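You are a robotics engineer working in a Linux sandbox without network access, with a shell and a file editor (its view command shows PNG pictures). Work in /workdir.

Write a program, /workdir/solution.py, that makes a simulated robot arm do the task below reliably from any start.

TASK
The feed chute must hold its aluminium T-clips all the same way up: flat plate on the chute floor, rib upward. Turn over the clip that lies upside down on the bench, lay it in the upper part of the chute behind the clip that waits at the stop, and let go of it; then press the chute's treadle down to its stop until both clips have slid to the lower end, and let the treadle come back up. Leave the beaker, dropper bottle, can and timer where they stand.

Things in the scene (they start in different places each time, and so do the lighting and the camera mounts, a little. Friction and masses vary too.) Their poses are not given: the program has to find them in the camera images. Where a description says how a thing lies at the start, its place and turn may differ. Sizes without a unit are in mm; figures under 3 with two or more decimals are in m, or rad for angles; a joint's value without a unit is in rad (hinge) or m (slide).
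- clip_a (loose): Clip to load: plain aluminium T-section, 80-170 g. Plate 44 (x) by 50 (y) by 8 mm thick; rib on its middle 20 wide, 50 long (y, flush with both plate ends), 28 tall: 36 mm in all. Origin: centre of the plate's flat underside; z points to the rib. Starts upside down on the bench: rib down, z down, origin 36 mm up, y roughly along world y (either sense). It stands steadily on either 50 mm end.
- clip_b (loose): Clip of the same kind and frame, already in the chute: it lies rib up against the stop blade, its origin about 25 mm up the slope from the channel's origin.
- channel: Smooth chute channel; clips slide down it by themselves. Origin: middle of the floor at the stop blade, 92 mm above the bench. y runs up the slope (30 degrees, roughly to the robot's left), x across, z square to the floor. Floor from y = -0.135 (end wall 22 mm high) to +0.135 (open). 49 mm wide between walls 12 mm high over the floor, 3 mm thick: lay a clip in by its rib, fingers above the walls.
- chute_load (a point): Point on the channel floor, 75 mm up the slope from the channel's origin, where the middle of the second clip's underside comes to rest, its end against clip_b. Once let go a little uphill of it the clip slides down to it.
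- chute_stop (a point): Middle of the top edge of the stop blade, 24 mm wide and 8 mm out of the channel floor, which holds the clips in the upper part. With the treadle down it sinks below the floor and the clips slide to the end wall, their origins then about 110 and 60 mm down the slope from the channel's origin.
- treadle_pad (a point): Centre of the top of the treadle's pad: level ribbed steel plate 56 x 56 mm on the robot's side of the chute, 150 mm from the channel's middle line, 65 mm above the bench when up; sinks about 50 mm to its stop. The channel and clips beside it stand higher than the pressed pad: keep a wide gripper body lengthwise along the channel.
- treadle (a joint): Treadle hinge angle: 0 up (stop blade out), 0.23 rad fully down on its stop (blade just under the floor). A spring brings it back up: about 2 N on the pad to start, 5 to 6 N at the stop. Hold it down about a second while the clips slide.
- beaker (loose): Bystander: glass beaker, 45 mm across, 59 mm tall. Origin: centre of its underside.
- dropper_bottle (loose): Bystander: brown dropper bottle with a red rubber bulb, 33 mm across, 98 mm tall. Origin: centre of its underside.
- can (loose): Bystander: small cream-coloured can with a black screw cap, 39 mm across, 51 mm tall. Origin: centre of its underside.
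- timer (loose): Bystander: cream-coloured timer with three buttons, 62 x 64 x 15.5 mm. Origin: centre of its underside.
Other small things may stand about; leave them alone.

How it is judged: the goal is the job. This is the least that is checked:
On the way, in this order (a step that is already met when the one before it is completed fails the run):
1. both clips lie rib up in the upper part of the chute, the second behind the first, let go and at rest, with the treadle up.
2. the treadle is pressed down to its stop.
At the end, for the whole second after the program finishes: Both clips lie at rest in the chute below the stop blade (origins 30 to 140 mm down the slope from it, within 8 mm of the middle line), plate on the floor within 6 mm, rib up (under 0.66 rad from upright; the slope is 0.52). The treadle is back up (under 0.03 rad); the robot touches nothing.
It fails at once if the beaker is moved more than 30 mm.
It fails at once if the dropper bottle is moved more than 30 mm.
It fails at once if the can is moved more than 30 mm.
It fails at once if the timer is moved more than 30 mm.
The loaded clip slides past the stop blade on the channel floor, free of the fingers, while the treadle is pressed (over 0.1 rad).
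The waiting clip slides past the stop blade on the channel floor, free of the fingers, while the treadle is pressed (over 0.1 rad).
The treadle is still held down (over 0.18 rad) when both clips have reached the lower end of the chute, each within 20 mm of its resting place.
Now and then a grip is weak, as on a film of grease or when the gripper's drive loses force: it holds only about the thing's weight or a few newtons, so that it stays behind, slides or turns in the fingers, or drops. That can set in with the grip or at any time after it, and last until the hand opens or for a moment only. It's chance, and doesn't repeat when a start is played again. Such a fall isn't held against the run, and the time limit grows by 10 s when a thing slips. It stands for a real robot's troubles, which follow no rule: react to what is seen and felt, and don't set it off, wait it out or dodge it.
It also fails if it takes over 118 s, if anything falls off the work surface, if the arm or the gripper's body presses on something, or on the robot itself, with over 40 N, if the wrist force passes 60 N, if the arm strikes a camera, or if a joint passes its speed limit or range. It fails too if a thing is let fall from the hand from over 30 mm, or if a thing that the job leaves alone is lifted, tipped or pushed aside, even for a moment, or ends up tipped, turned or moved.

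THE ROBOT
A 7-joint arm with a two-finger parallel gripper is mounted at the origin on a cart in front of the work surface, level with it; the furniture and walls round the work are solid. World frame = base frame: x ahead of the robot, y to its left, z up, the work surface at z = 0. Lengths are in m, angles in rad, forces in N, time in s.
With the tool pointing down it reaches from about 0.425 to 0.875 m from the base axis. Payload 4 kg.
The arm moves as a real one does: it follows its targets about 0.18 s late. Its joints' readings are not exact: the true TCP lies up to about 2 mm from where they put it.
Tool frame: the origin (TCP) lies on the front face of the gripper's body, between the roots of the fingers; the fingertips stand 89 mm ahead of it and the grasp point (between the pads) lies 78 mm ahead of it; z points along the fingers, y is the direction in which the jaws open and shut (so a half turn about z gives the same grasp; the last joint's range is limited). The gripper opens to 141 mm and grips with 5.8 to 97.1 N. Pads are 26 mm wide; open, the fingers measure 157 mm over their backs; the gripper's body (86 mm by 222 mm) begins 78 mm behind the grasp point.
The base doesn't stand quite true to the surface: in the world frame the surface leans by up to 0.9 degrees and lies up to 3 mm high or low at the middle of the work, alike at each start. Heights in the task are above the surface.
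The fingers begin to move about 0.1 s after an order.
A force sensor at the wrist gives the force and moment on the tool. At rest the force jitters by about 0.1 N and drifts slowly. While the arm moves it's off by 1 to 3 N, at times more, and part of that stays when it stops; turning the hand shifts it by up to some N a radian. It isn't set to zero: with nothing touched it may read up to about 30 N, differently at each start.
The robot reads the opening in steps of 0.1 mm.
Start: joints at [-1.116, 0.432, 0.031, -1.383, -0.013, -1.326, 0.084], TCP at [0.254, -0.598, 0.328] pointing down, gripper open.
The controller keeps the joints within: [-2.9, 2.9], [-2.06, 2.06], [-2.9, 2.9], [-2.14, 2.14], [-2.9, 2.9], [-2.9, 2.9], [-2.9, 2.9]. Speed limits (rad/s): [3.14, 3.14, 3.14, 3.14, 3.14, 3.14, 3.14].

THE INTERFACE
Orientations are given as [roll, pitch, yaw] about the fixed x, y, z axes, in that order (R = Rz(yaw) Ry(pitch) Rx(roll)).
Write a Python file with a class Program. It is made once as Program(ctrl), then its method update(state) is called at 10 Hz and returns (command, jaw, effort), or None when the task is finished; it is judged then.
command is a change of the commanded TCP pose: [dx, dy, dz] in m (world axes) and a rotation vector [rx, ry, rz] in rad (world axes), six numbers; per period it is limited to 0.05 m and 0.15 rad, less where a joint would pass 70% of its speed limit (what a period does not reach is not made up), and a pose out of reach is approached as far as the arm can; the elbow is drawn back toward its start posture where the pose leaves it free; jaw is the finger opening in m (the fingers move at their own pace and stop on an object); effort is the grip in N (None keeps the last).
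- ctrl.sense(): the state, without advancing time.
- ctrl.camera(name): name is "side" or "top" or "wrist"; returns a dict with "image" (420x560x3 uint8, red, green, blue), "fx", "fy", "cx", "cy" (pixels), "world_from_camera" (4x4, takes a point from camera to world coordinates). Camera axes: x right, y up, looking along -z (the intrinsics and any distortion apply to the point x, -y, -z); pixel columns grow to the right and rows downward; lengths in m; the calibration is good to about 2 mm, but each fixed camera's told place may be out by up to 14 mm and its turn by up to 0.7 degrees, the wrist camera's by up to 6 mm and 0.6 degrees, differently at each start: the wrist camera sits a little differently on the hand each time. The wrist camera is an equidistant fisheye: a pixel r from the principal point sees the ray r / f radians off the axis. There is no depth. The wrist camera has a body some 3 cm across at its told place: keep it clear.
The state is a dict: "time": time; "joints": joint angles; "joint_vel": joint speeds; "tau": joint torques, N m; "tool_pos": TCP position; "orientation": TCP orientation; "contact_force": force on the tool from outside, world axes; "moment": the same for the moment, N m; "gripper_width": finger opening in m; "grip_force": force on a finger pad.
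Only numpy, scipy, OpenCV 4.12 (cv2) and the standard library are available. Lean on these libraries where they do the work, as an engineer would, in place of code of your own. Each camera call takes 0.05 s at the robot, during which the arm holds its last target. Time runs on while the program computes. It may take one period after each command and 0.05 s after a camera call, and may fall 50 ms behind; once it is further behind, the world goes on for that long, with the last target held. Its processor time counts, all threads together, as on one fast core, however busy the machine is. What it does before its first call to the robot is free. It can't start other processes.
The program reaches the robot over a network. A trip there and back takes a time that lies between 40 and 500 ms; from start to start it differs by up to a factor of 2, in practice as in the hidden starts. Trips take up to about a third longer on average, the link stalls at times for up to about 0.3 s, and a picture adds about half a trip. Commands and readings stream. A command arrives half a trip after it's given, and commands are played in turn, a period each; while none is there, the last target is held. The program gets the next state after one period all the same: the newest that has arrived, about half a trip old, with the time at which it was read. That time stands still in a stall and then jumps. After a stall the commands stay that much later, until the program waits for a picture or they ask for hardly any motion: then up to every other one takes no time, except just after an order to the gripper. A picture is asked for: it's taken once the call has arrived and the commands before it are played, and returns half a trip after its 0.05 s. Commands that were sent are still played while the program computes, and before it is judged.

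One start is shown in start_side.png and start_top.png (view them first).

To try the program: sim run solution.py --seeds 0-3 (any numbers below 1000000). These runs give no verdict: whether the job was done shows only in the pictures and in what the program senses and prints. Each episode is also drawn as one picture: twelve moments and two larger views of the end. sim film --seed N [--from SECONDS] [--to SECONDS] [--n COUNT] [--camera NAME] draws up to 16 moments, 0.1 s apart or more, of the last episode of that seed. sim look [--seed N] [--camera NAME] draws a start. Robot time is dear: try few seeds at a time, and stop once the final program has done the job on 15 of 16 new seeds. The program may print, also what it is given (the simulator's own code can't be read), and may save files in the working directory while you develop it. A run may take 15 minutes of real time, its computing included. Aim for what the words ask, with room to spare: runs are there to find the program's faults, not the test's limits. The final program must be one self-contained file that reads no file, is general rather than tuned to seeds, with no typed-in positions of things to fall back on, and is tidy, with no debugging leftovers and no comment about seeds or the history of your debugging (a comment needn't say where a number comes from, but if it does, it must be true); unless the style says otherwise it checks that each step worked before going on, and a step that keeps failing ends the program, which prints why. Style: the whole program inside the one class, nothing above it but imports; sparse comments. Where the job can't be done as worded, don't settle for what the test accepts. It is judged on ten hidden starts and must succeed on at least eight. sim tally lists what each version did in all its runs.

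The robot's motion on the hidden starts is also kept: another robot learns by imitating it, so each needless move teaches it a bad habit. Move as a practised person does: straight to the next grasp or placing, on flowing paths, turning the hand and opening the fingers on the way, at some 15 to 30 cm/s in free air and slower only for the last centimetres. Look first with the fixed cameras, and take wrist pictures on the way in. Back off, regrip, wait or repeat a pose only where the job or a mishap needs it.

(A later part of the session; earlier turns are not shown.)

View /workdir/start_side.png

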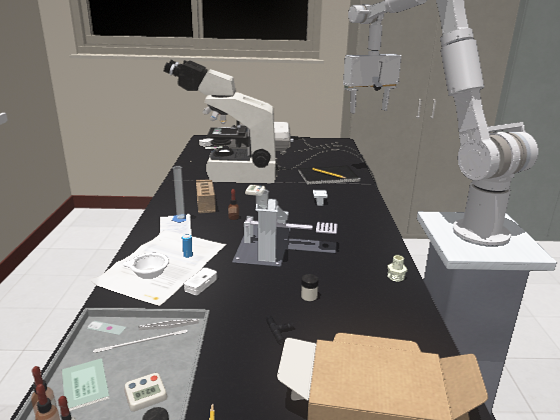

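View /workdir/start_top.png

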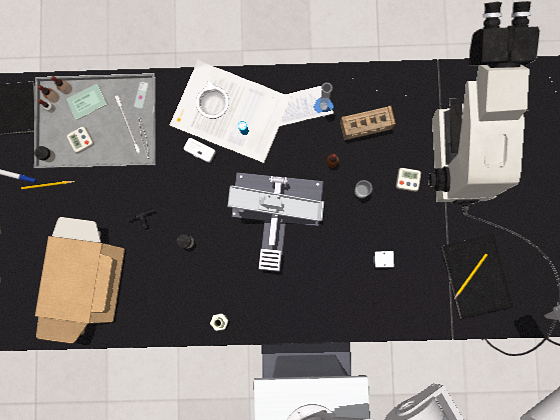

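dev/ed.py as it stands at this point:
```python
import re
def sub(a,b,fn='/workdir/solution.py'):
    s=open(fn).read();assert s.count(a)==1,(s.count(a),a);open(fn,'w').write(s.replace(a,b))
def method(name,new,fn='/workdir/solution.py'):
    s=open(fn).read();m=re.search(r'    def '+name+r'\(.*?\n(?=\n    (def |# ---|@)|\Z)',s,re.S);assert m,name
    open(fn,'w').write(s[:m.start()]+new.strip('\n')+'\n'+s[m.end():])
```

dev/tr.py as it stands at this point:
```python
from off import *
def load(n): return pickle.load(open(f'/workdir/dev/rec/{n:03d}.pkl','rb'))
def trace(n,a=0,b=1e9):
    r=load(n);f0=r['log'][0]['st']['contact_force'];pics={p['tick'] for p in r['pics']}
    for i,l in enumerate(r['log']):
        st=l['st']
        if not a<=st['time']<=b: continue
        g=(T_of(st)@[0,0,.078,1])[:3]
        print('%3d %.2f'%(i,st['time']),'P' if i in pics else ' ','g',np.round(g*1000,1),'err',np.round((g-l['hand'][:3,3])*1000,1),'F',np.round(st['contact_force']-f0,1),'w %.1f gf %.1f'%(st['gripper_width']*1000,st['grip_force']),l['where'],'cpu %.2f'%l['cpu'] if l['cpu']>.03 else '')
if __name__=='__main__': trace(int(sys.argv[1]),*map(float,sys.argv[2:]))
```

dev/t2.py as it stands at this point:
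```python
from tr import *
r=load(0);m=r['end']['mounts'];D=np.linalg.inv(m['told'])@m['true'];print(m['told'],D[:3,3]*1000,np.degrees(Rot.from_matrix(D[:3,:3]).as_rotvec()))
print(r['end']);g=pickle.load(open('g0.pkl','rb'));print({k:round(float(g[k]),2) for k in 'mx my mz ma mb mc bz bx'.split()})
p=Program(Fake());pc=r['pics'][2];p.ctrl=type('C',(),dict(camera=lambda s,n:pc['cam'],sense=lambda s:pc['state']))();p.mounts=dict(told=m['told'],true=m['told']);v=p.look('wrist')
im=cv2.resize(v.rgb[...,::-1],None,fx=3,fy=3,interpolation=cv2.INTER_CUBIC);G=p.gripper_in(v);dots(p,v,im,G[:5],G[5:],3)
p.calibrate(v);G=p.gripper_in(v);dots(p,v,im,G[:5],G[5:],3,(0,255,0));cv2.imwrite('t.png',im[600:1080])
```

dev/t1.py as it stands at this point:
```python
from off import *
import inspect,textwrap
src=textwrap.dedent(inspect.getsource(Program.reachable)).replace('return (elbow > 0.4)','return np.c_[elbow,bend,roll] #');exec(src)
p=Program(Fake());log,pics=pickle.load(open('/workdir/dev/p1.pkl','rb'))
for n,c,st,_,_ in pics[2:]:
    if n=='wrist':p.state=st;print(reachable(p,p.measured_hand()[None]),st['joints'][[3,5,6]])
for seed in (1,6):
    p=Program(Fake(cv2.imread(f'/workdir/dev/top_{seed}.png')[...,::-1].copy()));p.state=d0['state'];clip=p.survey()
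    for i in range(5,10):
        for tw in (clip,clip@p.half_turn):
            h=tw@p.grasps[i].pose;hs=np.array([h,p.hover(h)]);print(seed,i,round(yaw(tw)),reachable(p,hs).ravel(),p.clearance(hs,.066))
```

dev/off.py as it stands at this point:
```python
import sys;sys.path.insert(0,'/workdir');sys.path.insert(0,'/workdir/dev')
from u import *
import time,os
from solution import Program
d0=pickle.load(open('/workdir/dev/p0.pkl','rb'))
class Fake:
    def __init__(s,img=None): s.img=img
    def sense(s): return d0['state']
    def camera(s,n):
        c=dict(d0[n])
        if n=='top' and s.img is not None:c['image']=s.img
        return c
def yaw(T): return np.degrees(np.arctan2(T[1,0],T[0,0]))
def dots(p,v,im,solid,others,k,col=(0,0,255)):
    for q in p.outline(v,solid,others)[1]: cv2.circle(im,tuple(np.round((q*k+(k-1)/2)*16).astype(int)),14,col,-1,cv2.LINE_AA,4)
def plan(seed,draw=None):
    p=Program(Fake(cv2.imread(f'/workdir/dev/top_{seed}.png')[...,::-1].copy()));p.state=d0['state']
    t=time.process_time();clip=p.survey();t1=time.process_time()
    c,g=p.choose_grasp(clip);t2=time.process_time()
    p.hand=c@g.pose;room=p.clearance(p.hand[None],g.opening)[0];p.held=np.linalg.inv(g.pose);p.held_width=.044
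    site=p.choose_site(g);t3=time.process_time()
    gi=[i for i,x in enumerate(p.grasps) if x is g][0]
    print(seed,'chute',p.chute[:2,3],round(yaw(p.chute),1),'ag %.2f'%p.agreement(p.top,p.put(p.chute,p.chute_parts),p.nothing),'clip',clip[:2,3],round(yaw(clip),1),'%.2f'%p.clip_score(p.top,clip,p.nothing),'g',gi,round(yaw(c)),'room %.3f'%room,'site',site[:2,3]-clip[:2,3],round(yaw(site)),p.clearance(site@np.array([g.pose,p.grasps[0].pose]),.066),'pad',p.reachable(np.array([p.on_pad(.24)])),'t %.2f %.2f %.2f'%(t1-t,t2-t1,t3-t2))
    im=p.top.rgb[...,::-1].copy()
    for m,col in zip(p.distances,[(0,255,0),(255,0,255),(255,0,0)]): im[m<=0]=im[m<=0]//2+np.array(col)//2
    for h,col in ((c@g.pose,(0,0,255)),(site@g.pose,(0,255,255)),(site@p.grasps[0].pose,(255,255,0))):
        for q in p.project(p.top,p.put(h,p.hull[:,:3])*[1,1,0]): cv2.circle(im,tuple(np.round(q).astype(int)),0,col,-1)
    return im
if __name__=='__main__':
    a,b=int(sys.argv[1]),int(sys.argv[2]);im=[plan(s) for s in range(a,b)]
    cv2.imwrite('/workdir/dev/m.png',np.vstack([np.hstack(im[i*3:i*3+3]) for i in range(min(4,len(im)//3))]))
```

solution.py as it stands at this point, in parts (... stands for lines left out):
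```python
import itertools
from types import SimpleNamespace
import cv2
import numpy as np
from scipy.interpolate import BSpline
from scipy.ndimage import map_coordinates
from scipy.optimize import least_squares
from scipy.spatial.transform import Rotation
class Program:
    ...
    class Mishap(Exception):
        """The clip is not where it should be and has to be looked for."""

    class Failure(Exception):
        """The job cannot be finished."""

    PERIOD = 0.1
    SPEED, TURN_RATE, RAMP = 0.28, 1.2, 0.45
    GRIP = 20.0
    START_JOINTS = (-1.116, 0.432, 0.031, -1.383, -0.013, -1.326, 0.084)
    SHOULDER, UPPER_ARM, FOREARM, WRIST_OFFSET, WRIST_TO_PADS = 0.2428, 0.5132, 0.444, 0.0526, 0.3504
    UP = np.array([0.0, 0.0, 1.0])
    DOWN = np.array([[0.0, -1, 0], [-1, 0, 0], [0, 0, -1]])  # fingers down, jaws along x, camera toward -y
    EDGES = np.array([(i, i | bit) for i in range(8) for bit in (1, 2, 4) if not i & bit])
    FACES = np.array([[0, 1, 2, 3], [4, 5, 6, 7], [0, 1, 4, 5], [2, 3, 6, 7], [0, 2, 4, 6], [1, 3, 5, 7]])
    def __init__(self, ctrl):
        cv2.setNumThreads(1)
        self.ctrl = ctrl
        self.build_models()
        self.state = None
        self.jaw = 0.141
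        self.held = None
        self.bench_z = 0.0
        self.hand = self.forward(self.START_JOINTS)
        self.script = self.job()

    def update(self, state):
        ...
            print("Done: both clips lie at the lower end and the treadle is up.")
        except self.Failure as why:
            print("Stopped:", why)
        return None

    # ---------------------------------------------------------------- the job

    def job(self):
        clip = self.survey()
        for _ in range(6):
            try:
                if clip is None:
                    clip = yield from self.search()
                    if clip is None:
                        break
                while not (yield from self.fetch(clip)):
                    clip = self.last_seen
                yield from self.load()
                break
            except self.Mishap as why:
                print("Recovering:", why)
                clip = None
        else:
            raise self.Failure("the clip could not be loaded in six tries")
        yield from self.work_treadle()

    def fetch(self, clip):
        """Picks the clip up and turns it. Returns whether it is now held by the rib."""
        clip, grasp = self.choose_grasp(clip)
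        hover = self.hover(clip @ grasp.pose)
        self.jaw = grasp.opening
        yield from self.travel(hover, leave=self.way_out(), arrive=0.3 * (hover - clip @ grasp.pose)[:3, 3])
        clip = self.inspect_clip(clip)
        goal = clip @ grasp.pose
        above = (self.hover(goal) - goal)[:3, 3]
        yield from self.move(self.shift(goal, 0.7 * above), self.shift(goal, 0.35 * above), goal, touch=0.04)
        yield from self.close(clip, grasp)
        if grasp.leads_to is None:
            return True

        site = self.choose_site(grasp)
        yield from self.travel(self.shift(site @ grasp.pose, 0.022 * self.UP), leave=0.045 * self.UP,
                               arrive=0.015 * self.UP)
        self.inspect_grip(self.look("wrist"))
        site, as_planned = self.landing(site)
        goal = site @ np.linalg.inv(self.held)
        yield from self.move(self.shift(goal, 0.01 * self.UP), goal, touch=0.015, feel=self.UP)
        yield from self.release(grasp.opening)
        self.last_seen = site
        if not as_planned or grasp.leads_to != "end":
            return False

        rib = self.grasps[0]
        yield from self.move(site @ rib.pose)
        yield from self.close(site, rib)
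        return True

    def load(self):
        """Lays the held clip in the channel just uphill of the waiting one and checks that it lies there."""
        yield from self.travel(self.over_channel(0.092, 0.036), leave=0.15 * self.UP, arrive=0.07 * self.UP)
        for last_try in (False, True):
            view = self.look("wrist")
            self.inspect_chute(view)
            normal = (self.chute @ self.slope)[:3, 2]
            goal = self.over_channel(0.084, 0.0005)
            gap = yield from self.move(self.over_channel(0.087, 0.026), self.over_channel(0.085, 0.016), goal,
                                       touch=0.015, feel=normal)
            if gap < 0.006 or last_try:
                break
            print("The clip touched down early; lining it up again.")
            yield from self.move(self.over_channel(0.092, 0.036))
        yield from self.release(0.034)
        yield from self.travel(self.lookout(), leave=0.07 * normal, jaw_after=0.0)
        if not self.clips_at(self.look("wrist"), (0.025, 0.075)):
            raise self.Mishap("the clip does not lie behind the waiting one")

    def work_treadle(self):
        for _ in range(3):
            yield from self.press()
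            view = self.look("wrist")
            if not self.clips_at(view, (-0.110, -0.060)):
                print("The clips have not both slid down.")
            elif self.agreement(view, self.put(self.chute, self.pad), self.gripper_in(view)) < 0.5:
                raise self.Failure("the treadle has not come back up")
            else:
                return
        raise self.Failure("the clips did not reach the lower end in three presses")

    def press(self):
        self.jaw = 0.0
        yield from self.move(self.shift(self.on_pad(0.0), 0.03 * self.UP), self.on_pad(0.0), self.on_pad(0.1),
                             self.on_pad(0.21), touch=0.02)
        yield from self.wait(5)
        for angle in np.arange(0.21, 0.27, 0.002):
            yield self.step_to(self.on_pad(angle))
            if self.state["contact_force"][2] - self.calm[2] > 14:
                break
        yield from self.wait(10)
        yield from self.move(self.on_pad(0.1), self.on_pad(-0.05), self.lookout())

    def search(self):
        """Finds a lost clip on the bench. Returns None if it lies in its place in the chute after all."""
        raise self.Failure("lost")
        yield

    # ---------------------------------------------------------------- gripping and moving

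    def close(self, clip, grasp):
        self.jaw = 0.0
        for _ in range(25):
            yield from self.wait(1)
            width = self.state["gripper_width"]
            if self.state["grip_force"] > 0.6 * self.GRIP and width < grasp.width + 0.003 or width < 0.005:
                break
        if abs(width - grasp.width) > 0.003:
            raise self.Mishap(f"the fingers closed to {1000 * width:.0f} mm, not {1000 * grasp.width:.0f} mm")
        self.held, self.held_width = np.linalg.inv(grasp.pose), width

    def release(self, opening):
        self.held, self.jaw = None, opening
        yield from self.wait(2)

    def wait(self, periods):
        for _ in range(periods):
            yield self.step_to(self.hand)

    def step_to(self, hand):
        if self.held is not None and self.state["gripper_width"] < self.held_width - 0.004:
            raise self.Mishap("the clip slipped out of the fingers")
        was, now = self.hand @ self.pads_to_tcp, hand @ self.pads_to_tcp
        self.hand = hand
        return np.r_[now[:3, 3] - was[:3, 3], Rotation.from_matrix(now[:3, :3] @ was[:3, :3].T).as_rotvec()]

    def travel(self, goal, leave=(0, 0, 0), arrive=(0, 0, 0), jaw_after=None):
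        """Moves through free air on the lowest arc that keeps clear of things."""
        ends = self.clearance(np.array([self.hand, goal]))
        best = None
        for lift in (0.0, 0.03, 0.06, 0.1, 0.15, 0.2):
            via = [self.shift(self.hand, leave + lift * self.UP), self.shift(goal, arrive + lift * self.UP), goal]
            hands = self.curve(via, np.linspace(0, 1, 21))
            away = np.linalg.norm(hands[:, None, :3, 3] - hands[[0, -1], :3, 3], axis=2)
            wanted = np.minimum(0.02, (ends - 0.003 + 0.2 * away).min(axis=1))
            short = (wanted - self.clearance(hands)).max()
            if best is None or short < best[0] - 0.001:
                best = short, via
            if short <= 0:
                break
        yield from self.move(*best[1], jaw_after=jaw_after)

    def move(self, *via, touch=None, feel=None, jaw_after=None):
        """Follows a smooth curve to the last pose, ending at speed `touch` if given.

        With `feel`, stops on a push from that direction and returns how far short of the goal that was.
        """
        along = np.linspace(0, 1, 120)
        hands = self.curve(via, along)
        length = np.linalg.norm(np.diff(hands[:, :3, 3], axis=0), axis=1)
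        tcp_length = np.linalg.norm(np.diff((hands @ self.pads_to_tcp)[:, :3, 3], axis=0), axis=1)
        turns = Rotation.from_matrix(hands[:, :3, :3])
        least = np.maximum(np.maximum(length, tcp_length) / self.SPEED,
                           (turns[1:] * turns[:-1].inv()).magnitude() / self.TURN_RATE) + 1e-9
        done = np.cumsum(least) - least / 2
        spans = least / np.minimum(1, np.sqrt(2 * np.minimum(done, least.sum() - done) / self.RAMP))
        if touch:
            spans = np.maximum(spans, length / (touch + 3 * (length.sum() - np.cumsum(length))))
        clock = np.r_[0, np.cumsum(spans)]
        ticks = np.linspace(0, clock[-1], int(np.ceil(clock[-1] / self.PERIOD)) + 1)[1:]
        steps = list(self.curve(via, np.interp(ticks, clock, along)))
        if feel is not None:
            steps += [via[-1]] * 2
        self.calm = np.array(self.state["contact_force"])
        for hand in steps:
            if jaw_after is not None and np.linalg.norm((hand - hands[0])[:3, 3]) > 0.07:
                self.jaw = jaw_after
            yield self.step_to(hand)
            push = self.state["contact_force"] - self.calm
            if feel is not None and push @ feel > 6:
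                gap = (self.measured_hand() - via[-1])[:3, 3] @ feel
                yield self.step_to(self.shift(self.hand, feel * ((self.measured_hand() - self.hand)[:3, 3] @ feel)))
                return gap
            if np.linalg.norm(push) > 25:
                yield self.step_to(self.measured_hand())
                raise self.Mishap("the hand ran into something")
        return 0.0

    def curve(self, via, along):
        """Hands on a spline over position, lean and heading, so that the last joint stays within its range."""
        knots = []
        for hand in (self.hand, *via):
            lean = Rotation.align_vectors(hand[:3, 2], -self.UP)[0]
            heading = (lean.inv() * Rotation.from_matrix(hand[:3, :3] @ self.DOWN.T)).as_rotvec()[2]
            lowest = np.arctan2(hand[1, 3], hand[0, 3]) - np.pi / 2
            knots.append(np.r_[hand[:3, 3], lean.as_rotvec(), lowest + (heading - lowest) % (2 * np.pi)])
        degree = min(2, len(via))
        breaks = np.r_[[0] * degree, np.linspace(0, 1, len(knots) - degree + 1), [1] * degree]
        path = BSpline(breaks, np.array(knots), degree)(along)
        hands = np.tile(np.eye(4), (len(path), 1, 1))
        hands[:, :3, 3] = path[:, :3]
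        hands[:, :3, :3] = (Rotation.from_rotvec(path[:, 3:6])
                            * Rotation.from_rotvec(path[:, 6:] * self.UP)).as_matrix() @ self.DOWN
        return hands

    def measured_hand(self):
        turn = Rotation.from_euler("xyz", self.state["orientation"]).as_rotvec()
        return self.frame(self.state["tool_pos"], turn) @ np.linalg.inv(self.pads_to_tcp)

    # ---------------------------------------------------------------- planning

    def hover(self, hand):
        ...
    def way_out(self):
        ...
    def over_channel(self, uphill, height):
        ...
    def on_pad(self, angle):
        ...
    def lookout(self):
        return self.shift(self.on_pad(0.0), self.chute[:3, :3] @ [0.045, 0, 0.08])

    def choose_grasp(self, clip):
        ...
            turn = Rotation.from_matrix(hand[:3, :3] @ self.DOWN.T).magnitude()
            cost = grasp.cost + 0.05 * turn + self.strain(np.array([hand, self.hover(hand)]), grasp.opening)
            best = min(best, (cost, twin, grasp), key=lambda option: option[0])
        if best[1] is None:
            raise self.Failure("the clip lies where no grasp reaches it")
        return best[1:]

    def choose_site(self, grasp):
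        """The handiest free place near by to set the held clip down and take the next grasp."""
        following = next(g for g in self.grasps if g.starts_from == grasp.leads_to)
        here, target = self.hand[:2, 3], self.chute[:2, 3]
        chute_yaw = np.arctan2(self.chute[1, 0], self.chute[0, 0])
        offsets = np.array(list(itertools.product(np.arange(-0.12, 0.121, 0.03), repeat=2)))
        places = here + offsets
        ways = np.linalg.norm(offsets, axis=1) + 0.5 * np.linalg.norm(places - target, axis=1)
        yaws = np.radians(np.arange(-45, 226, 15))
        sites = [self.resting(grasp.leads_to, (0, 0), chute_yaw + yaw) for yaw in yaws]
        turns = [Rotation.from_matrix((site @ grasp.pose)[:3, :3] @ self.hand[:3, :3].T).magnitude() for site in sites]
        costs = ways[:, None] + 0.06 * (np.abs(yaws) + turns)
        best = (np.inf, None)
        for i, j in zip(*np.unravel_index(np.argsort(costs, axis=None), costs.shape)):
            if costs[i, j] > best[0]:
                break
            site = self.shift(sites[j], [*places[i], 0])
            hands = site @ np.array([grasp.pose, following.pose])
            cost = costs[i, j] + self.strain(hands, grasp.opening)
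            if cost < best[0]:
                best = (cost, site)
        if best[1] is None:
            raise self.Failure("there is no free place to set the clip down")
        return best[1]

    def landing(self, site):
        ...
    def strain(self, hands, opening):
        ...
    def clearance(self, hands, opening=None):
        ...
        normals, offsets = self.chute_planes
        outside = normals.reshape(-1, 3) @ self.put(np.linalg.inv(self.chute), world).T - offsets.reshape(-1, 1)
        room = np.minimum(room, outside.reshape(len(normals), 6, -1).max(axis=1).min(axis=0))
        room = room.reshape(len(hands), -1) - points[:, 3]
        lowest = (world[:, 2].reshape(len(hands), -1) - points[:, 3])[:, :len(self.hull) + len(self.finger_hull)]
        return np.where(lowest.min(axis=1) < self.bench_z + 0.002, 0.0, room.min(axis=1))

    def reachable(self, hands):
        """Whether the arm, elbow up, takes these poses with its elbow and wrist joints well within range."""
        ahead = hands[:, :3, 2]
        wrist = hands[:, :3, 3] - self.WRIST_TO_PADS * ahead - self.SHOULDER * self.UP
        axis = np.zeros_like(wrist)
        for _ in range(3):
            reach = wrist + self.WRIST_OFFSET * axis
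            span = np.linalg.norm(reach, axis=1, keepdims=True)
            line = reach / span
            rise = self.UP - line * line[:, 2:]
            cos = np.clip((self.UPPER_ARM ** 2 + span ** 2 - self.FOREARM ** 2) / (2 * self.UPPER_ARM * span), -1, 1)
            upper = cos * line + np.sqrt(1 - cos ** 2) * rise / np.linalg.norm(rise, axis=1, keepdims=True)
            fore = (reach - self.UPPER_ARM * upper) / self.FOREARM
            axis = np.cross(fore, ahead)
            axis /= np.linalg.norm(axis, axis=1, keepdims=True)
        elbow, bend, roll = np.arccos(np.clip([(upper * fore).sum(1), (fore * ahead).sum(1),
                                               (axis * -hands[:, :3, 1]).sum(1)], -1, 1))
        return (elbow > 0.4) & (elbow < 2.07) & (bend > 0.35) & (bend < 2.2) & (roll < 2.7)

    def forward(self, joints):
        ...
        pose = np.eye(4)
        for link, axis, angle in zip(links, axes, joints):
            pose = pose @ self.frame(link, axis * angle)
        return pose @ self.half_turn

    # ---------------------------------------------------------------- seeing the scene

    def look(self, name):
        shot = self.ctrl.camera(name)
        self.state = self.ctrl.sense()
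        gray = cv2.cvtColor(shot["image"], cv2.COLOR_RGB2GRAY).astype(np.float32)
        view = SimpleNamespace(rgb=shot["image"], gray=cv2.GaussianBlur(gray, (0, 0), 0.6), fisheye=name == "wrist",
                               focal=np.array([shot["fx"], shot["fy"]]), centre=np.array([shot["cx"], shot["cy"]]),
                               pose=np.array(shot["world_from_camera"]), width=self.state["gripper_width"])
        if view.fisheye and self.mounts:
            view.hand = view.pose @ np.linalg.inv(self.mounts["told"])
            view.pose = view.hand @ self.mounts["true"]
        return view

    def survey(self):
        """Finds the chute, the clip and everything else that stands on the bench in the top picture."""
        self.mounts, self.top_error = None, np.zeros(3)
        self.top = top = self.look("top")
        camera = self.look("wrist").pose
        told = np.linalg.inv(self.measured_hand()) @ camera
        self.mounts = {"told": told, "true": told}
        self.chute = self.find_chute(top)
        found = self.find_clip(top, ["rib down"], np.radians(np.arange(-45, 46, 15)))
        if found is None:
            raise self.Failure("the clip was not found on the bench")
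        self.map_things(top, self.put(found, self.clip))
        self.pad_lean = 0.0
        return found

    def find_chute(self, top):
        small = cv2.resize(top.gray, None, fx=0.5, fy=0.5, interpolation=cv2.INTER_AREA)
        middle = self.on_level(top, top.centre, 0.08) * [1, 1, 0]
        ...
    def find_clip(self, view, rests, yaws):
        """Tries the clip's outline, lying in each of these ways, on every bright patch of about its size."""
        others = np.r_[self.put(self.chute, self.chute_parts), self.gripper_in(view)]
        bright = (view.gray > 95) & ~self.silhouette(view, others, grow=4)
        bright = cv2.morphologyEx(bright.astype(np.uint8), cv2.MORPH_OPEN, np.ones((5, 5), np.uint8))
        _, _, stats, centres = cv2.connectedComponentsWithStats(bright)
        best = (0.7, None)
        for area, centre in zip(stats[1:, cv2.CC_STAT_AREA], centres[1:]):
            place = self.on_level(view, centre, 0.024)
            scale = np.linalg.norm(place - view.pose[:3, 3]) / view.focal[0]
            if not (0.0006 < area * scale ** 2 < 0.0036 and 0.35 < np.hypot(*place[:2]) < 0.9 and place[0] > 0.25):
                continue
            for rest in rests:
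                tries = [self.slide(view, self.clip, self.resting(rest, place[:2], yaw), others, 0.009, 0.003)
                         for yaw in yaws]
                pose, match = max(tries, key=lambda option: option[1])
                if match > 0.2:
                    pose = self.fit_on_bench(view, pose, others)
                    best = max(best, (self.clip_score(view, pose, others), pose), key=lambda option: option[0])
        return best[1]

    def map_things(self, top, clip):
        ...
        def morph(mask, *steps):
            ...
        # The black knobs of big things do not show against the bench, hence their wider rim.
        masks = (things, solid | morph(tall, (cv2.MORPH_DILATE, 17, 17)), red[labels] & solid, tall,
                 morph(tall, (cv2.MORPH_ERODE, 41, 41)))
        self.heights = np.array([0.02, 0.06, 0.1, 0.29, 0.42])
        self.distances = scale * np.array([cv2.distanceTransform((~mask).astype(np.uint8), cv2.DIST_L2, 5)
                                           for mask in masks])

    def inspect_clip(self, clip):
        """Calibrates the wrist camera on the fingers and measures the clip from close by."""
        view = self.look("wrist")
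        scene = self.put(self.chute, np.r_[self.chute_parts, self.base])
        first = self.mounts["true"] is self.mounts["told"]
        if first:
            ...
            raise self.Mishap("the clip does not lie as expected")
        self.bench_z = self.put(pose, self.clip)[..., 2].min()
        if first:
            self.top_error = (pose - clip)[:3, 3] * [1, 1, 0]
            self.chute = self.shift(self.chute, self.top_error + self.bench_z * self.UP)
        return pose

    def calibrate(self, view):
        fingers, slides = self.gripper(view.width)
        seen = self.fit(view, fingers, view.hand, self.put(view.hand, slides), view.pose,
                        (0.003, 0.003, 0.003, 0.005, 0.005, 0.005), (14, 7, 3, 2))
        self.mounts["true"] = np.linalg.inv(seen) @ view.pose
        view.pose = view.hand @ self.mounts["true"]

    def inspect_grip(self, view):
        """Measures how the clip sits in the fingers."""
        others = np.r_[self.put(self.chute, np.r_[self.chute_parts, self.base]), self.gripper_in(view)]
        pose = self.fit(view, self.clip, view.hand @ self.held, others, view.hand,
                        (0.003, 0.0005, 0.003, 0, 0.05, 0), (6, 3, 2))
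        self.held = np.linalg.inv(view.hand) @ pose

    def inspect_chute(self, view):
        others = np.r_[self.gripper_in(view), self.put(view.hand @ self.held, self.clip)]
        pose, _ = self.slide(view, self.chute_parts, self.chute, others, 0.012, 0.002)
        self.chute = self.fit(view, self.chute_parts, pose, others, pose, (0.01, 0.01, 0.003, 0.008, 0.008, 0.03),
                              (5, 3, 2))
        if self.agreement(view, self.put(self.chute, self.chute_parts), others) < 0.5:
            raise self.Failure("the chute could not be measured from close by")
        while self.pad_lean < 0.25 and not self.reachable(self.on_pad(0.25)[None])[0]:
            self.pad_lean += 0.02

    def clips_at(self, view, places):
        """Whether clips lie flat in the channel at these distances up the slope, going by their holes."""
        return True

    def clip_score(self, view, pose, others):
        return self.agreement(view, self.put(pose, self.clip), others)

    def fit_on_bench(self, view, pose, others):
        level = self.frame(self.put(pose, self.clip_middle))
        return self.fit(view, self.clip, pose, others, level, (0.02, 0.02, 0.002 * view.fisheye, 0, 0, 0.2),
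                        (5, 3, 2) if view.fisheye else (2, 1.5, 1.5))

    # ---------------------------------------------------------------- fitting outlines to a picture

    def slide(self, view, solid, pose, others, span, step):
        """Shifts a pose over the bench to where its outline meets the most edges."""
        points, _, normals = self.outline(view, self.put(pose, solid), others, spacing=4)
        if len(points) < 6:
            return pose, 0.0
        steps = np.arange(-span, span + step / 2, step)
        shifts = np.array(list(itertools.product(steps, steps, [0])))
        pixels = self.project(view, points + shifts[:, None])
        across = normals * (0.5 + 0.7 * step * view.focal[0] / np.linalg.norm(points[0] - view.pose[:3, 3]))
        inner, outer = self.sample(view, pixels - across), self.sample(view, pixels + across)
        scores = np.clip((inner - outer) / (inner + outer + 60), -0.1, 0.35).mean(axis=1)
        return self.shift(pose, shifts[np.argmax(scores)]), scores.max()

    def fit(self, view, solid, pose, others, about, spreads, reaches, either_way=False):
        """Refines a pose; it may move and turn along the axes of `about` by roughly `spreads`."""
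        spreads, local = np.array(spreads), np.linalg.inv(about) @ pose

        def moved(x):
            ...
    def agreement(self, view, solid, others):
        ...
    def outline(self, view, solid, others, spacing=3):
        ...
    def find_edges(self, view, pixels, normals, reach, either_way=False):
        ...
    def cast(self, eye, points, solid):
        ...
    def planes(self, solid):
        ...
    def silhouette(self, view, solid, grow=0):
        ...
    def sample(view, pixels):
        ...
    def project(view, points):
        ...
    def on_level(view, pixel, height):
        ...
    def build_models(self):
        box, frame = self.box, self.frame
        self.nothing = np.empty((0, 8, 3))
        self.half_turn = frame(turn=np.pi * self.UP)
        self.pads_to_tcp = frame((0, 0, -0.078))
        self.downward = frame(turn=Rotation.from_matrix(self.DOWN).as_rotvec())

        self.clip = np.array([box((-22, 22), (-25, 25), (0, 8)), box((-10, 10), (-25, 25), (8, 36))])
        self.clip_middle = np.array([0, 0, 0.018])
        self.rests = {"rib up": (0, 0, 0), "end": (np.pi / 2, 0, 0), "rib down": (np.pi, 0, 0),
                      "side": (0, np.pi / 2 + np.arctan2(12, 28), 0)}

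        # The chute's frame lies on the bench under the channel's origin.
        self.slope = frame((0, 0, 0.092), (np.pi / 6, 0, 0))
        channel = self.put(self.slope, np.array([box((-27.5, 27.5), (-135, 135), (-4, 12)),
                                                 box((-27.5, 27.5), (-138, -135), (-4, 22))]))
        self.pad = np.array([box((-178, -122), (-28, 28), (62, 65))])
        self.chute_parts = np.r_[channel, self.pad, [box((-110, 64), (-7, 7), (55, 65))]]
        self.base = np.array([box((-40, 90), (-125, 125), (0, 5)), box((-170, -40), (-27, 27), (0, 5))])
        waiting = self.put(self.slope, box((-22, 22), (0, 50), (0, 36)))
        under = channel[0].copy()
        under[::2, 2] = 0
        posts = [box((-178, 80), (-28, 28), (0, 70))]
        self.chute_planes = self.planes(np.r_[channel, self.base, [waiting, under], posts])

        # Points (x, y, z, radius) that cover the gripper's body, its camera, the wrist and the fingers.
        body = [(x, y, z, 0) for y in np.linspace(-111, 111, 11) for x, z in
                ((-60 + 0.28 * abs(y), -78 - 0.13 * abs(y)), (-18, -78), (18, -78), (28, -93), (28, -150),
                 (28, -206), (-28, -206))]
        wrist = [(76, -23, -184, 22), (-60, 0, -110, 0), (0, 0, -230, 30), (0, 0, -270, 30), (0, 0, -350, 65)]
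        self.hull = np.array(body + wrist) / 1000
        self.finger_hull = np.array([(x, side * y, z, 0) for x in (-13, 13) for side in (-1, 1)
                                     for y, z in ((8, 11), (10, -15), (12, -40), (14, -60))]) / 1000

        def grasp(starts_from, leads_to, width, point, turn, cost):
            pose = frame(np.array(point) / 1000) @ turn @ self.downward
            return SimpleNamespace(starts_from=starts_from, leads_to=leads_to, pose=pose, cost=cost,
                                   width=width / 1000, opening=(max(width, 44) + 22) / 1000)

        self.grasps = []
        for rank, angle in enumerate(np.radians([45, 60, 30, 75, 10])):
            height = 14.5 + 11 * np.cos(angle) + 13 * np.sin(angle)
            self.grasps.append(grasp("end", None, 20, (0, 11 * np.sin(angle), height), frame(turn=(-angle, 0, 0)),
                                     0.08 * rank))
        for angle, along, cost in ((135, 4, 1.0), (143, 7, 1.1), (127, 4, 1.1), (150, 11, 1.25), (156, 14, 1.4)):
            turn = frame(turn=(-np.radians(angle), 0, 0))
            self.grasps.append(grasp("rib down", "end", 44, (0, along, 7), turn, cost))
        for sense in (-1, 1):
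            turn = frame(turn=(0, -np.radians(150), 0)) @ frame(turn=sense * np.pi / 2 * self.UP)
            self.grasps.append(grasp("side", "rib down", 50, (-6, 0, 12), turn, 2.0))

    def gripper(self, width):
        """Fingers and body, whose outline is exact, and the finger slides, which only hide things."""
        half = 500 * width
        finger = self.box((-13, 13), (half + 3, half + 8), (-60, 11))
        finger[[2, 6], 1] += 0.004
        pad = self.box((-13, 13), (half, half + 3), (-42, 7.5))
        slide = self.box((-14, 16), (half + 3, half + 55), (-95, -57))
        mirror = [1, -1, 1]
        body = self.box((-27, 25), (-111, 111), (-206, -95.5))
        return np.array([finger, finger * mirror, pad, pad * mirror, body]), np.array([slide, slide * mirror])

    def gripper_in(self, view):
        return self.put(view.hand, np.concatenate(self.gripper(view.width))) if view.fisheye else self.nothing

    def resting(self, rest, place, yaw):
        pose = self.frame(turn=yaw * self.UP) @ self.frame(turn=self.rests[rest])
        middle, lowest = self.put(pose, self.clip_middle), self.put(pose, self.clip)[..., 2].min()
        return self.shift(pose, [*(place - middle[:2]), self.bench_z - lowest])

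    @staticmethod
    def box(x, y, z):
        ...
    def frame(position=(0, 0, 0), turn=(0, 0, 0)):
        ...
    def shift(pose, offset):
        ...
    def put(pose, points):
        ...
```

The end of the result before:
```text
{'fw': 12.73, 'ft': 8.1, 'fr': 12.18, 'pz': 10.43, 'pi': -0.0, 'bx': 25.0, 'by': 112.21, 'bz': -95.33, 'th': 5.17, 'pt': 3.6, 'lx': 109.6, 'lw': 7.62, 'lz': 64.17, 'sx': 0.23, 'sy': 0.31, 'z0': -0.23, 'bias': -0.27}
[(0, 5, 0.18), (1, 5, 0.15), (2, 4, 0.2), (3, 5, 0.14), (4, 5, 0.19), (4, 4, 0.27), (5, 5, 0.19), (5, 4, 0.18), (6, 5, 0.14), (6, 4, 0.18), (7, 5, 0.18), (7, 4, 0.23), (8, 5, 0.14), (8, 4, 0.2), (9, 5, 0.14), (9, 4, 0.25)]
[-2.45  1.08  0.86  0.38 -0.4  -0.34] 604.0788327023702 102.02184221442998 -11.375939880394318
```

```bash
cd /workdir/dev; export OMP_NUM_THREADS=1; cat > e5.py <<'E'
from ed import *
method('job','''
    def job(self):
        clip = self.survey()
        for _ in range(6):
            try:
                if clip is None:
                    clip = yield from self.search()
                if clip is not None:
                    yield from self.fetch(clip)
                if self.held is not None:
                    yield from self.load()
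                break
            except self.Mishap as why:
                print("Recovering:", why)
                clip = None
        else:
            raise self.Failure("the clip could not be loaded in six tries")
        yield from self.work_treadle()
''')
method('fetch','''
    def fetch(self, clip):
        """Picks the clip up, and sets it down and regrips it until it is held by the rib."""
        grasp = None
        for _ in range(5):
            if grasp is None:
                clip, grasp = self.choose_grasp(clip)
                clip = yield from self.reach_for(clip, grasp)
            else:
                goal = clip @ grasp.pose
                yield from self.move(self.shift(self.curve([goal], [0.5])[0], 0.012 * self.UP), goal)
            yield from self.close(grasp)
            if grasp.leads_to is None:
                return
            clip, grasp = yield from self.set_down(grasp)
        raise self.Failure("the clip keeps turning in the fingers")

    def reach_for(self, clip, grasp):
        hover = self.hover(clip @ grasp.pose)
        self.jaw = grasp.opening
        yield from self.travel(hover, leave=self.way_out(), arrive=0.3 * (hover - clip @ grasp.pose)[:3, 3])
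        clip = self.inspect_clip(self.look("wrist"), clip)
        goal = clip @ grasp.pose
        above = (self.hover(goal) - goal)[:3, 3]
        yield from self.move(self.shift(goal, 0.7 * above), self.shift(goal, 0.35 * above), goal, touch=0.05)
        return clip

    def set_down(self, grasp):
        """Turns the held clip and stands it down. Returns its pose and the grasp to swing straight into, if any."""
        following = next(option for option in self.grasps if option.starts_from == grasp.leads_to)
        self.site = site = self.choose_site(grasp, following)
        yield from self.travel(self.shift(site @ grasp.pose, 0.02 * self.UP), leave=0.045 * self.UP,
                               arrive=0.015 * self.UP)
        self.inspect_grip(self.look("wrist"))
        turned = Rotation.from_matrix((self.held @ np.eye(4))[:3, :3] @ grasp.pose[:3, :3]).magnitude() > 0.2
        goal = site @ np.linalg.inv(self.held)
        if turned or np.isinf(self.strain(goal[None], grasp.opening)):
            print("The clip has moved in the fingers; setting it down for a new grip.")
            goal, following = self.landing(), None
        site = goal @ self.held
        yield from self.move(self.shift(goal, 0.01 * self.UP), goal, touch=0.015, feel=self.UP)
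        yield from self.release(grasp.opening)
        return site, following if grasp.starts_from == "rib down" else None
''')
sub("Rotation.from_matrix((self.held @ np.eye(4))[:3, :3] @ grasp.pose[:3, :3])","Rotation.from_matrix((self.held @ grasp.pose)[:3, :3])")
method('load','''
    def load(self):
        """Lays the held clip in the channel just uphill of the waiting one and checks that it lies there."""
        for last_try in (False, True):
            beside = self.over_channel(-0.056, 0.08, 0.036)
            yield from self.travel(beside, leave=0.06 * self.UP, arrive=0.012 * self.UP)
            view = self.look("wrist")
            self.inspect_grip(view)
            self.inspect_chute(view)
            normal, goal = (self.chute @ self.slope)[:3, 2], self.over_channel(0, 0.084, 0)
            if not self.reachable(goal[None])[0]:
                raise self.Mishap("the clip has turned too far in the fingers")
            gap = yield from self.move(self.over_channel(0, 0.088, 0.042), self.over_channel(0, 0.085, 0.018), goal,
                                       touch=0.015, feel=normal)
            if gap < 0.006 or last_try:
                break
            print("The clip touched down early; lining it up again.")
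        yield from self.release(0.032)
        self.pad_lean = next((lean for lean in np.arange(0, 0.25, 0.02)
                              if self.reachable(self.on_pad(0.25, lean)[None])[0]), 0.25)
        yield from self.travel(self.lookout(), leave=0.06 * normal, jaw_after=0.0)
        if not self.clips_at(self.look("wrist"), self.LOADED):
            raise self.Mishap("the clip does not lie behind the waiting one")
''')
method('work_treadle','''
    def work_treadle(self):
        for _ in range(3):
            yield from self.press()
            view = self.look("wrist")
            if not self.clips_at(view, self.DELIVERED):
                print("The clips have not both slid down.")
            elif not self.treadle_is_up(view):
                raise self.Failure("the treadle has not come back up")
            else:
                return
        raise self.Failure("the clips did not reach the lower end in three presses")
''')
method('press','''
    def press(self):
        """Pushes the pad down along its arc until the stop is felt, holds it there and lets it rise."""
        def pad(angle):
            return self.on_pad(angle, self.pad_lean)

        self.jaw, calm = 0.0, self.state["contact_force"][2]
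        yield from self.move(self.shift(pad(0), 0.03 * self.UP), pad(0), pad(0.1), pad(0.228), touch=0.01)
        for angle in np.arange(0.2305, 0.29, 0.0025):
            yield self.step_to(pad(angle))
            if self.state["contact_force"][2] - calm > 10:
                break
        else:
            yield from self.move(pad(0.1), pad(-0.05), self.lookout())
            raise self.Failure("the treadle's stop was not felt")
        yield self.step_to(pad(angle - 0.005))
        yield from self.wait(6)
        yield from self.move(pad(0.1), pad(-0.05), self.lookout())
''')
method('search','''
    def search(self):
        """Finds a lost clip. Returns its pose on the bench, or None if it is in the chute or back in the fingers."""
        lost = self.measured_hand()[:3, 3]
        self.held = None
        yield from self.wait(5)
        self.resync()
        if self.state["gripper_width"] > 0.004 and self.state["grip_force"] > 1 and self.hand[2, 3] > 0.04:
            lost = yield from self.put_down_blind()
        self.jaw = 0.066
        yield from self.wait(2)
        around = self.put(self.chute, np.array([(0, 0.05, 0), (-0.1, -0.27, 0), (-0.1, 0.27, 0)]))
        for place in (lost, *around):
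            radius = np.hypot(*place[:2])
            spot = place[:2] * np.clip(radius, 0.47, 0.75) / radius
            hands = np.array([self.frame((*spot, z)) @ self.downward for z in (0.15, 0.2, 0.25, 0.3)])
            yield from self.travel(hands[np.argmax(np.minimum(self.clearance(hands), 0.04))],
                                   leave=self.way_out() + 0.03 * self.UP)
            view = self.look("wrist")
            clip = self.find_clip(view, self.rests, np.radians(np.arange(0, 360, 15)))
            if clip is not None:
                return clip
            if self.clips_at(view, self.LOADED):
                yield from self.travel(self.lookout(), jaw_after=0.0)
                return None
        yield from self.feel_in_channel()
        return None

    def put_down_blind(self):
        """Lowers whatever is in the fingers onto the free place used before, by touch."""
        above = self.frame((*self.site[:2, 3], self.bench_z + 0.065)) @ self.downward
        yield from self.travel(above, leave=0.03 * self.UP, arrive=0.03 * self.UP)
        yield from self.wait(3)
        calm = self.state["contact_force"][2]
        while self.hand[2, 3] > self.bench_z + 0.02 and self.state["contact_force"][2] - calm < 4:
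            yield self.step_to(self.shift(self.hand, -0.0012 * self.UP))
        yield self.step_to(self.measured_hand())
        return above[:3, 3]

    def feel_in_channel(self):
        """Takes hold of a clip that may be riding on the channel's walls behind the waiting one."""
        normal, rib = (self.chute @ self.slope)[:3, 2], self.grasps[0]
        goal = self.chute @ self.slope @ self.frame((0, self.LOADED[1], 0.009)) @ rib.pose
        yield from self.travel(self.shift(goal, 0.05 * normal), arrive=0.03 * normal)
        yield from self.move(goal, touch=0.015, feel=normal)
        try:
            yield from self.close(rib)
        except self.Mishap:
            self.jaw = 0.066
            yield from self.move(self.shift(goal, 0.06 * normal))
            raise self.Failure("the clip was lost and could not be found again")
''')
method('close','''
    def close(self, grasp):
        for _ in range(3):
            self.jaw, widths = 0.0, []
            for _ in range(25):
                yield from self.wait(1)
                width, firm = self.state["gripper_width"], self.state["grip_force"] > 0.6 * self.GRIP
                widths.append(width)
                fits = abs(width - grasp.width) < 0.002
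                if firm and fits or width < grasp.width - 0.004 or fits and np.sum(np.array(widths) < width + 0.001) > 4:
                    break
            if not fits:
                raise self.Mishap(f"the fingers closed to {1000 * width:.0f} mm, not {1000 * grasp.width:.0f} mm")
            if firm:
                break
            print("The grip is weak; taking it again.")
            self.jaw = grasp.width + 0.012
            yield from self.wait(6)
        else:
            raise self.Failure("the gripper does not build up its force")
        self.resync()
        self.held, self.held_width = np.linalg.inv(grasp.pose), width
''')
sub('''    def measured_hand(self):''','''    def resync(self):
        """With the arm at rest, takes up any motion that the controller cut short."""
        measured = self.measured_hand()
        if np.abs(self.state["joint_vel"]).max() < 0.01 and np.linalg.norm((measured - self.hand)[:3, 3]) > 0.003:
            self.hand = measured

    def measured_hand(self):''')
sub("length / (touch + 3 * (length.sum() - np.cumsum(length))))","length / np.sqrt(touch ** 2 + 0.24 * np.cumsum(length[::-1])[::-1]))")
sub("        self.calm = np.array(","        calm = np.array(")
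sub("- self.calm\n","- calm\n")
sub('''            lowest = np.arctan2(hand[1, 3], hand[0, 3]) - np.pi / 2
''','''            lowest = np.arctan2(hand[1, 3], hand[0, 3]) - np.pi / 2 - self.wrist_and_elbow(hand[None])[2][0]
''')
sub('''    def reachable(self, hands):
        """Whether the arm, elbow up, takes these poses with its elbow and wrist joints well within range."""
''','''    def reachable(self, hands):
        elbow, bend, roll = self.wrist_and_elbow(hands)
        return (elbow > 0.4) & (elbow < 2.07) & (bend > 0.35) & (bend < 2.2) & (np.abs(roll) < 2.7)

    def wrist_and_elbow(self, hands):
        """The bends of joints 4 and 6 and the angle of joint 7 for these poses, with the elbow up."""
''')
sub('''        elbow, bend, roll = np.arccos(np.clip([(upper * fore).sum(1), (fore * ahead).sum(1),
                                               (axis * -hands[:, :3, 1]).sum(1)], -1, 1))
        return (elbow > 0.4) & (elbow < 2.07) & (bend > 0.35) & (bend < 2.2) & (roll < 2.7)
''','''        elbow, bend = np.arccos(np.clip([(upper * fore).sum(axis=1), (fore * ahead).sum(axis=1)], -1, 1))
        return elbow, bend, np.arctan2(-(axis * hands[:, :3, 0]).sum(axis=1), -(axis * hands[:, :3, 1]).sum(axis=1))
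''')
method('over_channel','''
    def over_channel(self, *position):
        """The hand that holds the clip square to the channel at this position in the channel's frame."""
        return self.chute @ self.slope @ self.frame(position) @ np.linalg.inv(self.held)
''')
method('on_pad','''
    def on_pad(self, angle, lean):
        """The hand, body along the channel, whose fingertips rest on the pad with the treadle at this angle."""
        tips = self.put(self.treadle_at(angle), np.array([-0.15, 0, 0.065]))
        tips[2] += 0.013 * np.sin(abs(angle + lean))
        upright = self.frame(0.011 * self.UP, np.pi / 2 * self.UP) @ self.downward
        return self.chute @ self.frame(tips, (0, lean, 0)) @ upright
''')
sub("self.on_pad(0.0), self.chute[:3, :3] @ [0.045, 0, 0.08])","self.on_pad(0, self.pad_lean), self.chute[:3, :3] @ [0.035, 0, 0.085])")
sub('''    def choose_site(self, grasp):''','''    def choose_site(self, grasp, following):''')
sub('''        following = next(g for g in self.grasps if g.starts_from == grasp.leads_to)
''','')
sub('''        best = (np.inf, None)
        for i, j in zip(''','''        swing = Rotation.from_matrix([grasp.pose[:3, :3], following.pose[:3, :3]]).mean().as_rotvec()
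        grips = np.array([grasp.pose, self.frame(following.pose[:3, 3], swing), following.pose])
        best = (np.inf, None)
        for i, j in zip(''')
sub('''            hands = site @ np.array([grasp.pose, following.pose])
            cost = costs[i, j] + self.strain(hands, grasp.opening)''','''            cost = costs[i, j] + self.strain(site @ grips, grasp.opening)''')
method('landing','''
    def landing(self):
        """The most upright hand that sets the clip, as it now sits in the fingers, square on the bench."""
        jaws, rib = self.hand[:3, 1], (self.hand @ self.held)[:3, 2]
        skew = np.arctan2(np.cross(self.UP, rib) @ jaws, rib[2])
        hands = [self.hand @ self.frame(turn=(0, quarter * np.pi / 2 - skew, 0)) for quarter in range(4)]
        hand = min(hands, key=lambda option: option[2, 2])
        lowest = min(self.put(hand @ self.held, self.clip)[..., 2].min(),
                     self.put(hand, self.finger_hull[:, :3])[:, 2].min() - 0.003)
        return self.shift(hand, (self.bench_z - lowest) * self.UP)
''')
method('look','''
    def look(self, name):
        shot = self.ctrl.camera(name)
        self.state = self.ctrl.sense()
        gray = cv2.cvtColor(shot["image"], cv2.COLOR_RGB2GRAY).astype(np.float32)
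        view = SimpleNamespace(rgb=shot["image"], gray=cv2.GaussianBlur(gray, (0, 0), 0.6), fisheye=name == "wrist",
                               focal=np.array([shot["fx"], shot["fy"]]), centre=np.array([shot["cx"], shot["cy"]]),
                               pose=np.array(shot["world_from_camera"]), width=self.state["gripper_width"])
        if view.fisheye:
            if self.mounts is None:
                self.calibrate(view)
            view.hand = view.pose @ np.linalg.inv(self.mounts["told"])
            view.pose = view.hand @ self.mounts["true"]
        return view
''')
method('survey','''
    def survey(self):
        """Finds the chute, the clip and everything else that stands on the bench in the top picture."""
        self.top = top = self.look("top")
        self.look("wrist")
        self.chute = self.find_chute(top)
        clip = self.find_clip(top, ["rib down"], np.radians(np.arange(-45, 46, 15)))
        if clip is None:
            raise self.Failure("the clip was not found on the bench")
        self.map_things(top, self.put(clip, self.clip))
        self.site = clip
        return clip
''')
sub('''        self.state = None
        self.jaw = 0.141
        self.held = None
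        self.bench_z = 0.0
''','''        self.state = self.mounts = self.top = self.chute = self.site = None
        self.held = self.held_width = None  # the clip's pose in the hand, and the opening that holds it
        self.top_error, self.bench_z, self.pad_lean, self.jaw = np.zeros(3), 0.0, 0.0, 0.141
''')
sub('''    UP = np''','''    LOADED, DELIVERED = (0.025, 0.075), (-0.110, -0.060)
    UP = np''')
sub("0.28, 1.2, 0.45","0.28, 1.2, 0.55")
method('inspect_clip','''
    def inspect_clip(self, view, clip):
        """Measures the clip from close by; the first time, that also shows how far off the top camera is."""
        others = self.surroundings(view)
        pose, _ = self.slide(view, self.clip, clip, others, 0.04, 0.0025)
        pose = self.fit_on_bench(view, pose, others)
        if self.clip_score(view, pose, others) < 0.65:
            raise self.Mishap("the clip does not lie as expected")
        self.bench_z = self.put(pose, self.clip)[..., 2].min()
        if not self.top_error.any():
            self.top_error = (pose - clip)[:3, 3] * [1, 1, 0]
            self.chute = self.shift(self.chute, self.top_error + self.bench_z * self.UP)
        return pose
''')
method('calibrate','''
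    def calibrate(self, view):
        """Finds how the wrist camera really sits on the resting hand from where it sees the gripper."""
        hand = self.measured_hand()
        fingers, slides = self.gripper(view.width)
        seen = self.fit(view, fingers, hand, self.put(hand, slides), view.pose,
                        (0.003, 0.003, 0.003, 0.005, 0.005, 0.005), (20, 12, 6, 3, 2), either_way=True)
        self.mounts = {"told": np.linalg.inv(hand) @ view.pose, "true": np.linalg.inv(seen) @ view.pose}
''')
method('inspect_grip','''
    def inspect_grip(self, view):
        """Measures how the clip sits in the fingers, where it may have slid or turned."""
        others = self.surroundings(view)

        def refined(pose):
            pose = self.fit(view, self.clip, pose, others, view.hand, (0.002, 0.001, 0.002, 0, 0.03, 0), (5, 3, 2))
            return self.agreement(view, self.put(pose, self.clip), others), pose

        best = refined(view.hand @ self.held)
        if best[0] < 0.75:
            tries = [self.slide(view, self.clip, view.hand @ self.frame(turn=(0, angle, 0)) @ self.held, others,
                                0.018, 0.003, view.hand[:3, [0, 2]].T) for angle in np.radians(np.arange(-90, 91, 10))]
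            for pose, _ in sorted(tries, key=lambda option: -option[1])[:3]:
                score, pose = refined(pose)
                best = max(best, (score - 0.1, pose), key=lambda option: option[0])
        if best[0] < 0.5:
            raise self.Mishap("the clip is not seen in the fingers")
        self.held = np.linalg.inv(view.hand) @ best[1]
''')
method('inspect_chute','''
    def inspect_chute(self, view):
        others = np.r_[self.gripper_in(view), self.put(view.hand @ self.held, self.clip)]
        self.chute = self.chute_in(view, others)
        if self.agreement(view, self.put(self.chute, self.chute_parts), others) < 0.5:
            raise self.Failure("the chute could not be measured from close by")

    def chute_in(self, view, others):
        pose, _ = self.slide(view, self.chute_parts, self.chute, others, 0.012, 0.002)
        return self.fit(view, self.chute_parts, pose, others, pose, (0.01, 0.01, 0.003, 0.006, 0.006, 0.03), (5, 3, 2))
''')
method('clips_at','''
    def clips_at(self, view, places):
        """Whether clips lie flat in the channel at these distances up the slope, going by their holes."""
        floor = self.chute_in(view, self.gripper_in(view)) @ self.slope
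        shifts = np.array(list(itertools.product(np.linspace(-0.003, 0.003, 7), np.linspace(-0.005, 0.005, 11), [0])))
        return all(max(self.hole(view, floor, shifts + (side, place, 0.008)) for side in (-0.016, 0.016)) > 0.2
                   for place in places)

    def hole(self, view, frame, spots):
        """How much darker than its surroundings the darkest of these spots on a level of `frame` is."""
        around = np.linspace(0, 2 * np.pi, 12, endpoint=False)
        ring = 0.0043 * np.c_[np.cos(around), np.sin(around), np.zeros(12)]
        middle, rim = (self.sample(view, self.project(view, self.put(frame, spots[:, None] + size * ring)))
                       for size in (0.25, 1))
        return np.max(1 - middle.mean(axis=1) / (np.percentile(rim, 20, axis=1) + 1))

    def treadle_is_up(self, view):
        others = self.gripper_in(view)
        chute = self.chute_in(view, others)
        others = np.r_[others, self.put(chute, self.channel)]
        return np.argmax([self.agreement(view, self.put(chute @ self.treadle_at(angle), self.treadle), others)
                          for angle in (0, 0.08, 0.16, 0.23)]) == 0

    def surroundings(self, view):
        return np.r_[self.put(self.chute, self.chute_parts), self.gripper_in(view)]
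''')
sub('''        others = np.r_[self.put(self.chute, self.chute_parts), self.gripper_in(view)]
        bright''','''        others = self.surroundings(view)
        bright''')
sub('''others, span, step):
        """Shifts a pose over the bench to where''','''others, span, step, axes=((1, 0, 0), (0, 1, 0))):
        """Shifts a pose along two axes to where''')
sub("np.array(list(itertools.product(steps, steps, [0])))\n        pixels","np.array(list(itertools.product(steps, steps))) @ axes\n        pixels")
sub('''        channel = self.put(self.slope, np.array([box((-27.5, 27.5), (-135, 135), (-4, 12)),
                                                 box((-27.5, 27.5), (-138, -135), (-4, 22))]))
        self.pad = np.array([box((-178, -122), (-28, 28), (62, 65))])
        self.chute_parts = np.r_[channel, self.pad, [box((-110, 64), (-7, 7), (55, 65))]]
''','''        self.channel = self.put(self.slope, np.array([box((-27.5, 27.5), (-135, 135), (-4, 12)),
                                                      box((-27.5, 27.5), (-138, -135), (-4, 22))]))
        self.treadle = np.array([box((-178, -122), (-28, 28), (62, 65)), box((-109.5, 64), (-7.3, 7.3), (55, 64.5))])
        self.chute_parts = np.r_[self.channel, self.treadle]
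''')
sub("under = channel[0]","under = self.channel[0]");sub("np.r_[channel, self.base,","np.r_[self.channel, self.base,")
sub('''        for sense in (-1, 1):''','''        self.grasps.append(grasp("rib down", "rib down", 44, (0, 0, 9), frame(turn=(np.pi, 0, 0)), 1.8))
        for sense in (-1, 1):''')
sub("self.box((-13, 13), (half + 3, half + 8), (-60, 11))","self.box((-12.6, 12.6), (half + 3, half + 8), (-60, 11))")
sub("(-42, 7.5)","(-42, 10)");sub("(-111, 111), (-206, -95.5)","(-112, 112), (-206, -95.4)")
sub('''    def resting(self''','''    def treadle_at(self, angle):
        hinge = np.array([0.07, 0, 0.06])
        return self.frame(hinge, (0, -angle, 0)) @ self.frame(-hinge)

    def resting(self''')
sub('''            if np.linalg.norm(push) > 25:''','''            if np.linalg.norm(push) > 30:''')
E
python3 e5.py; sed -i 's/p.choose_site(g)/p.choose_site(g,next(o for o in p.grasps if o.starts_from==g.leads_to))/; s/p.on_pad(.24)/p.on_pad(.24,0)/' off.py; sed -i 's/pc\[.stack.\]\[-3\]/pc["stack"][-2]/' sh.py
cat > t2.py <<'E'
from tr import *
def mnt(m):D=np.linalg.inv(m['told'])@m['true'];return np.r_[D[:3,3]*1000,np.degrees(Rot.from_matrix(D[:3,:3]).as_rotvec())]
p=Program(Fake());p.look('wrist');print(mnt(p.mounts))
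log,pics=pickle.load(open('/workdir/dev/p1.pkl','rb'))
for n,c,st,_,_ in pics[2:]:
    if n=='wrist':p.state=st;print(np.ravel(p.wrist_and_elbow(p.measured_hand()[None])),st['joints'][[3,5,6]])
E
python3 t2.py; python3 off.py 0 12
```

```text
[-1.1567  1.3356  0.9174  0.2732 -0.066  -0.4193]
[1.3779 1.327  0.0811] [-1.3833 -1.3267  0.0854]
[1.7983 1.0344 1.4291] [-1.8099 -1.0339  1.4429]
[1.7626 1.2092 0.8716] [-1.7876 -1.168   0.9146]
[2.0511 1.1573 2.4056] [-2.0138 -1.0893  2.3354]
[1.4878 1.3038 1.9968] [-1.4865 -1.3041  1.9887]
[1.3714 1.3958 2.2707] [-1.3708 -1.3948  2.2651]
[1.9684 0.9452 0.5688] [-1.9809 -0.9448  0.5798]
[1.0355 1.4859 0.8108] [-1.0769 -1.4842  0.8741]
0 chute [0.6122 0.1037] -11.9 ag 0.96 clip [ 0.5258 -0.1305] -26.8 1.00 g 5 -27 room 0.020 site [ 0.0063 -0.0175] -27 [0.0298 0.0301] pad [ True] t 0.28 0.01 0.03
1 chute [0.6096 0.0615] 11.3 ag 0.97 clip [ 0.5723 -0.186 ] 26.5 0.98 g 10 27 room 0.062 site [-0.06  0.03] 11 [0.0562 0.    ] pad [False] t 0.27 0.01 0.03
2 chute [0.6433 0.1261] -8.0 ag 0.92 clip [ 0.5623 -0.1183] -10.2 1.00 g 6 -10 room 0.027 site [-0.0287 -0.0491] -8 [0.0438 0.0336] pad [ True] t 0.31 0.01 0.09
3 chute [0.6039 0.0864] 2.5 ag 0.92 clip [ 0.4389 -0.188 ] -8.2 0.94 g 5 -8 room 0.064 site [0.0078 0.012 ] -28 [0.0595 0.0679] pad [False] t 0.21 0.00 0.01
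4 chute [0.6451 0.0671] -8.5 ag 0.96 clip [ 0.5927 -0.1591] 11.8 0.94 g 6 -168 room 0.033 site [-0.0842 -0.0366] -24 [0.0379 0.0398] pad [ True] t 0.25 0.00 0.31
5 chute [0.5987 0.1116] -4.4 ag 0.91 clip [ 0.4367 -0.1839] -26.1 0.91 g 5 -26 room 0.026 site [0.0342 0.0434] -19 [0.0413 0.0387] pad [False] t 0.27 0.00 0.01
6 chute [0.6087 0.2075] -4.3 ag 0.94 clip [ 0.4874 -0.1912] 34.3 0.93 g 9 34 room 0.027 site [-0.0058 -0.0533] 131 [0.0327 0.05  ] pad [ True] t 0.25 0.01 0.26
7 chute [0.608  0.2797] -5.4 ag 0.95 clip [ 0.5649 -0.2245] -18.8 0.94 g 5 -19 room 0.011 site [-0.055   0.0731] -20 [0.031  0.0448] pad [ True] t 0.21 0.01 0.05
8 chute [0.6174 0.2314] 7.5 ag 0.96 clip [ 0.4151 -0.2642] -26.5 0.91 g 5 -26 room 0.054 site [0.0092 0.0107] -37 [0.0533 0.0508] pad [ True] t 0.27 0.00 0.01
9 chute [0.5856 0.1969] 5.1 ag 0.94 clip [ 0.5168 -0.262 ] -42.0 0.92 g 5 -42 room 0.028 site [-0.0296  0.0748] -10 [0.0541 0.0393] pad [ True] t 0.38 0.00 0.02
10 chute [0.6191 0.0883] -6.6 ag 0.85 clip [ 0.433  -0.1822] -33.6 0.91 g 5 -34 room 0.041 site [0.0385 0.0111] -37 [0.0424 0.0362] pad [ True] t 0.26 0.00 0.02
11 chute [0.6447 0.0466] -11.8 ag 0.90 clip [ 0.5817 -0.1795] -14.8 1.00 g 8 -15 room 0.024 site [-0.0808 -0.0872] -42 [0.0407 0.0359] pad [ True] t 0.23 0.01 0.29
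```

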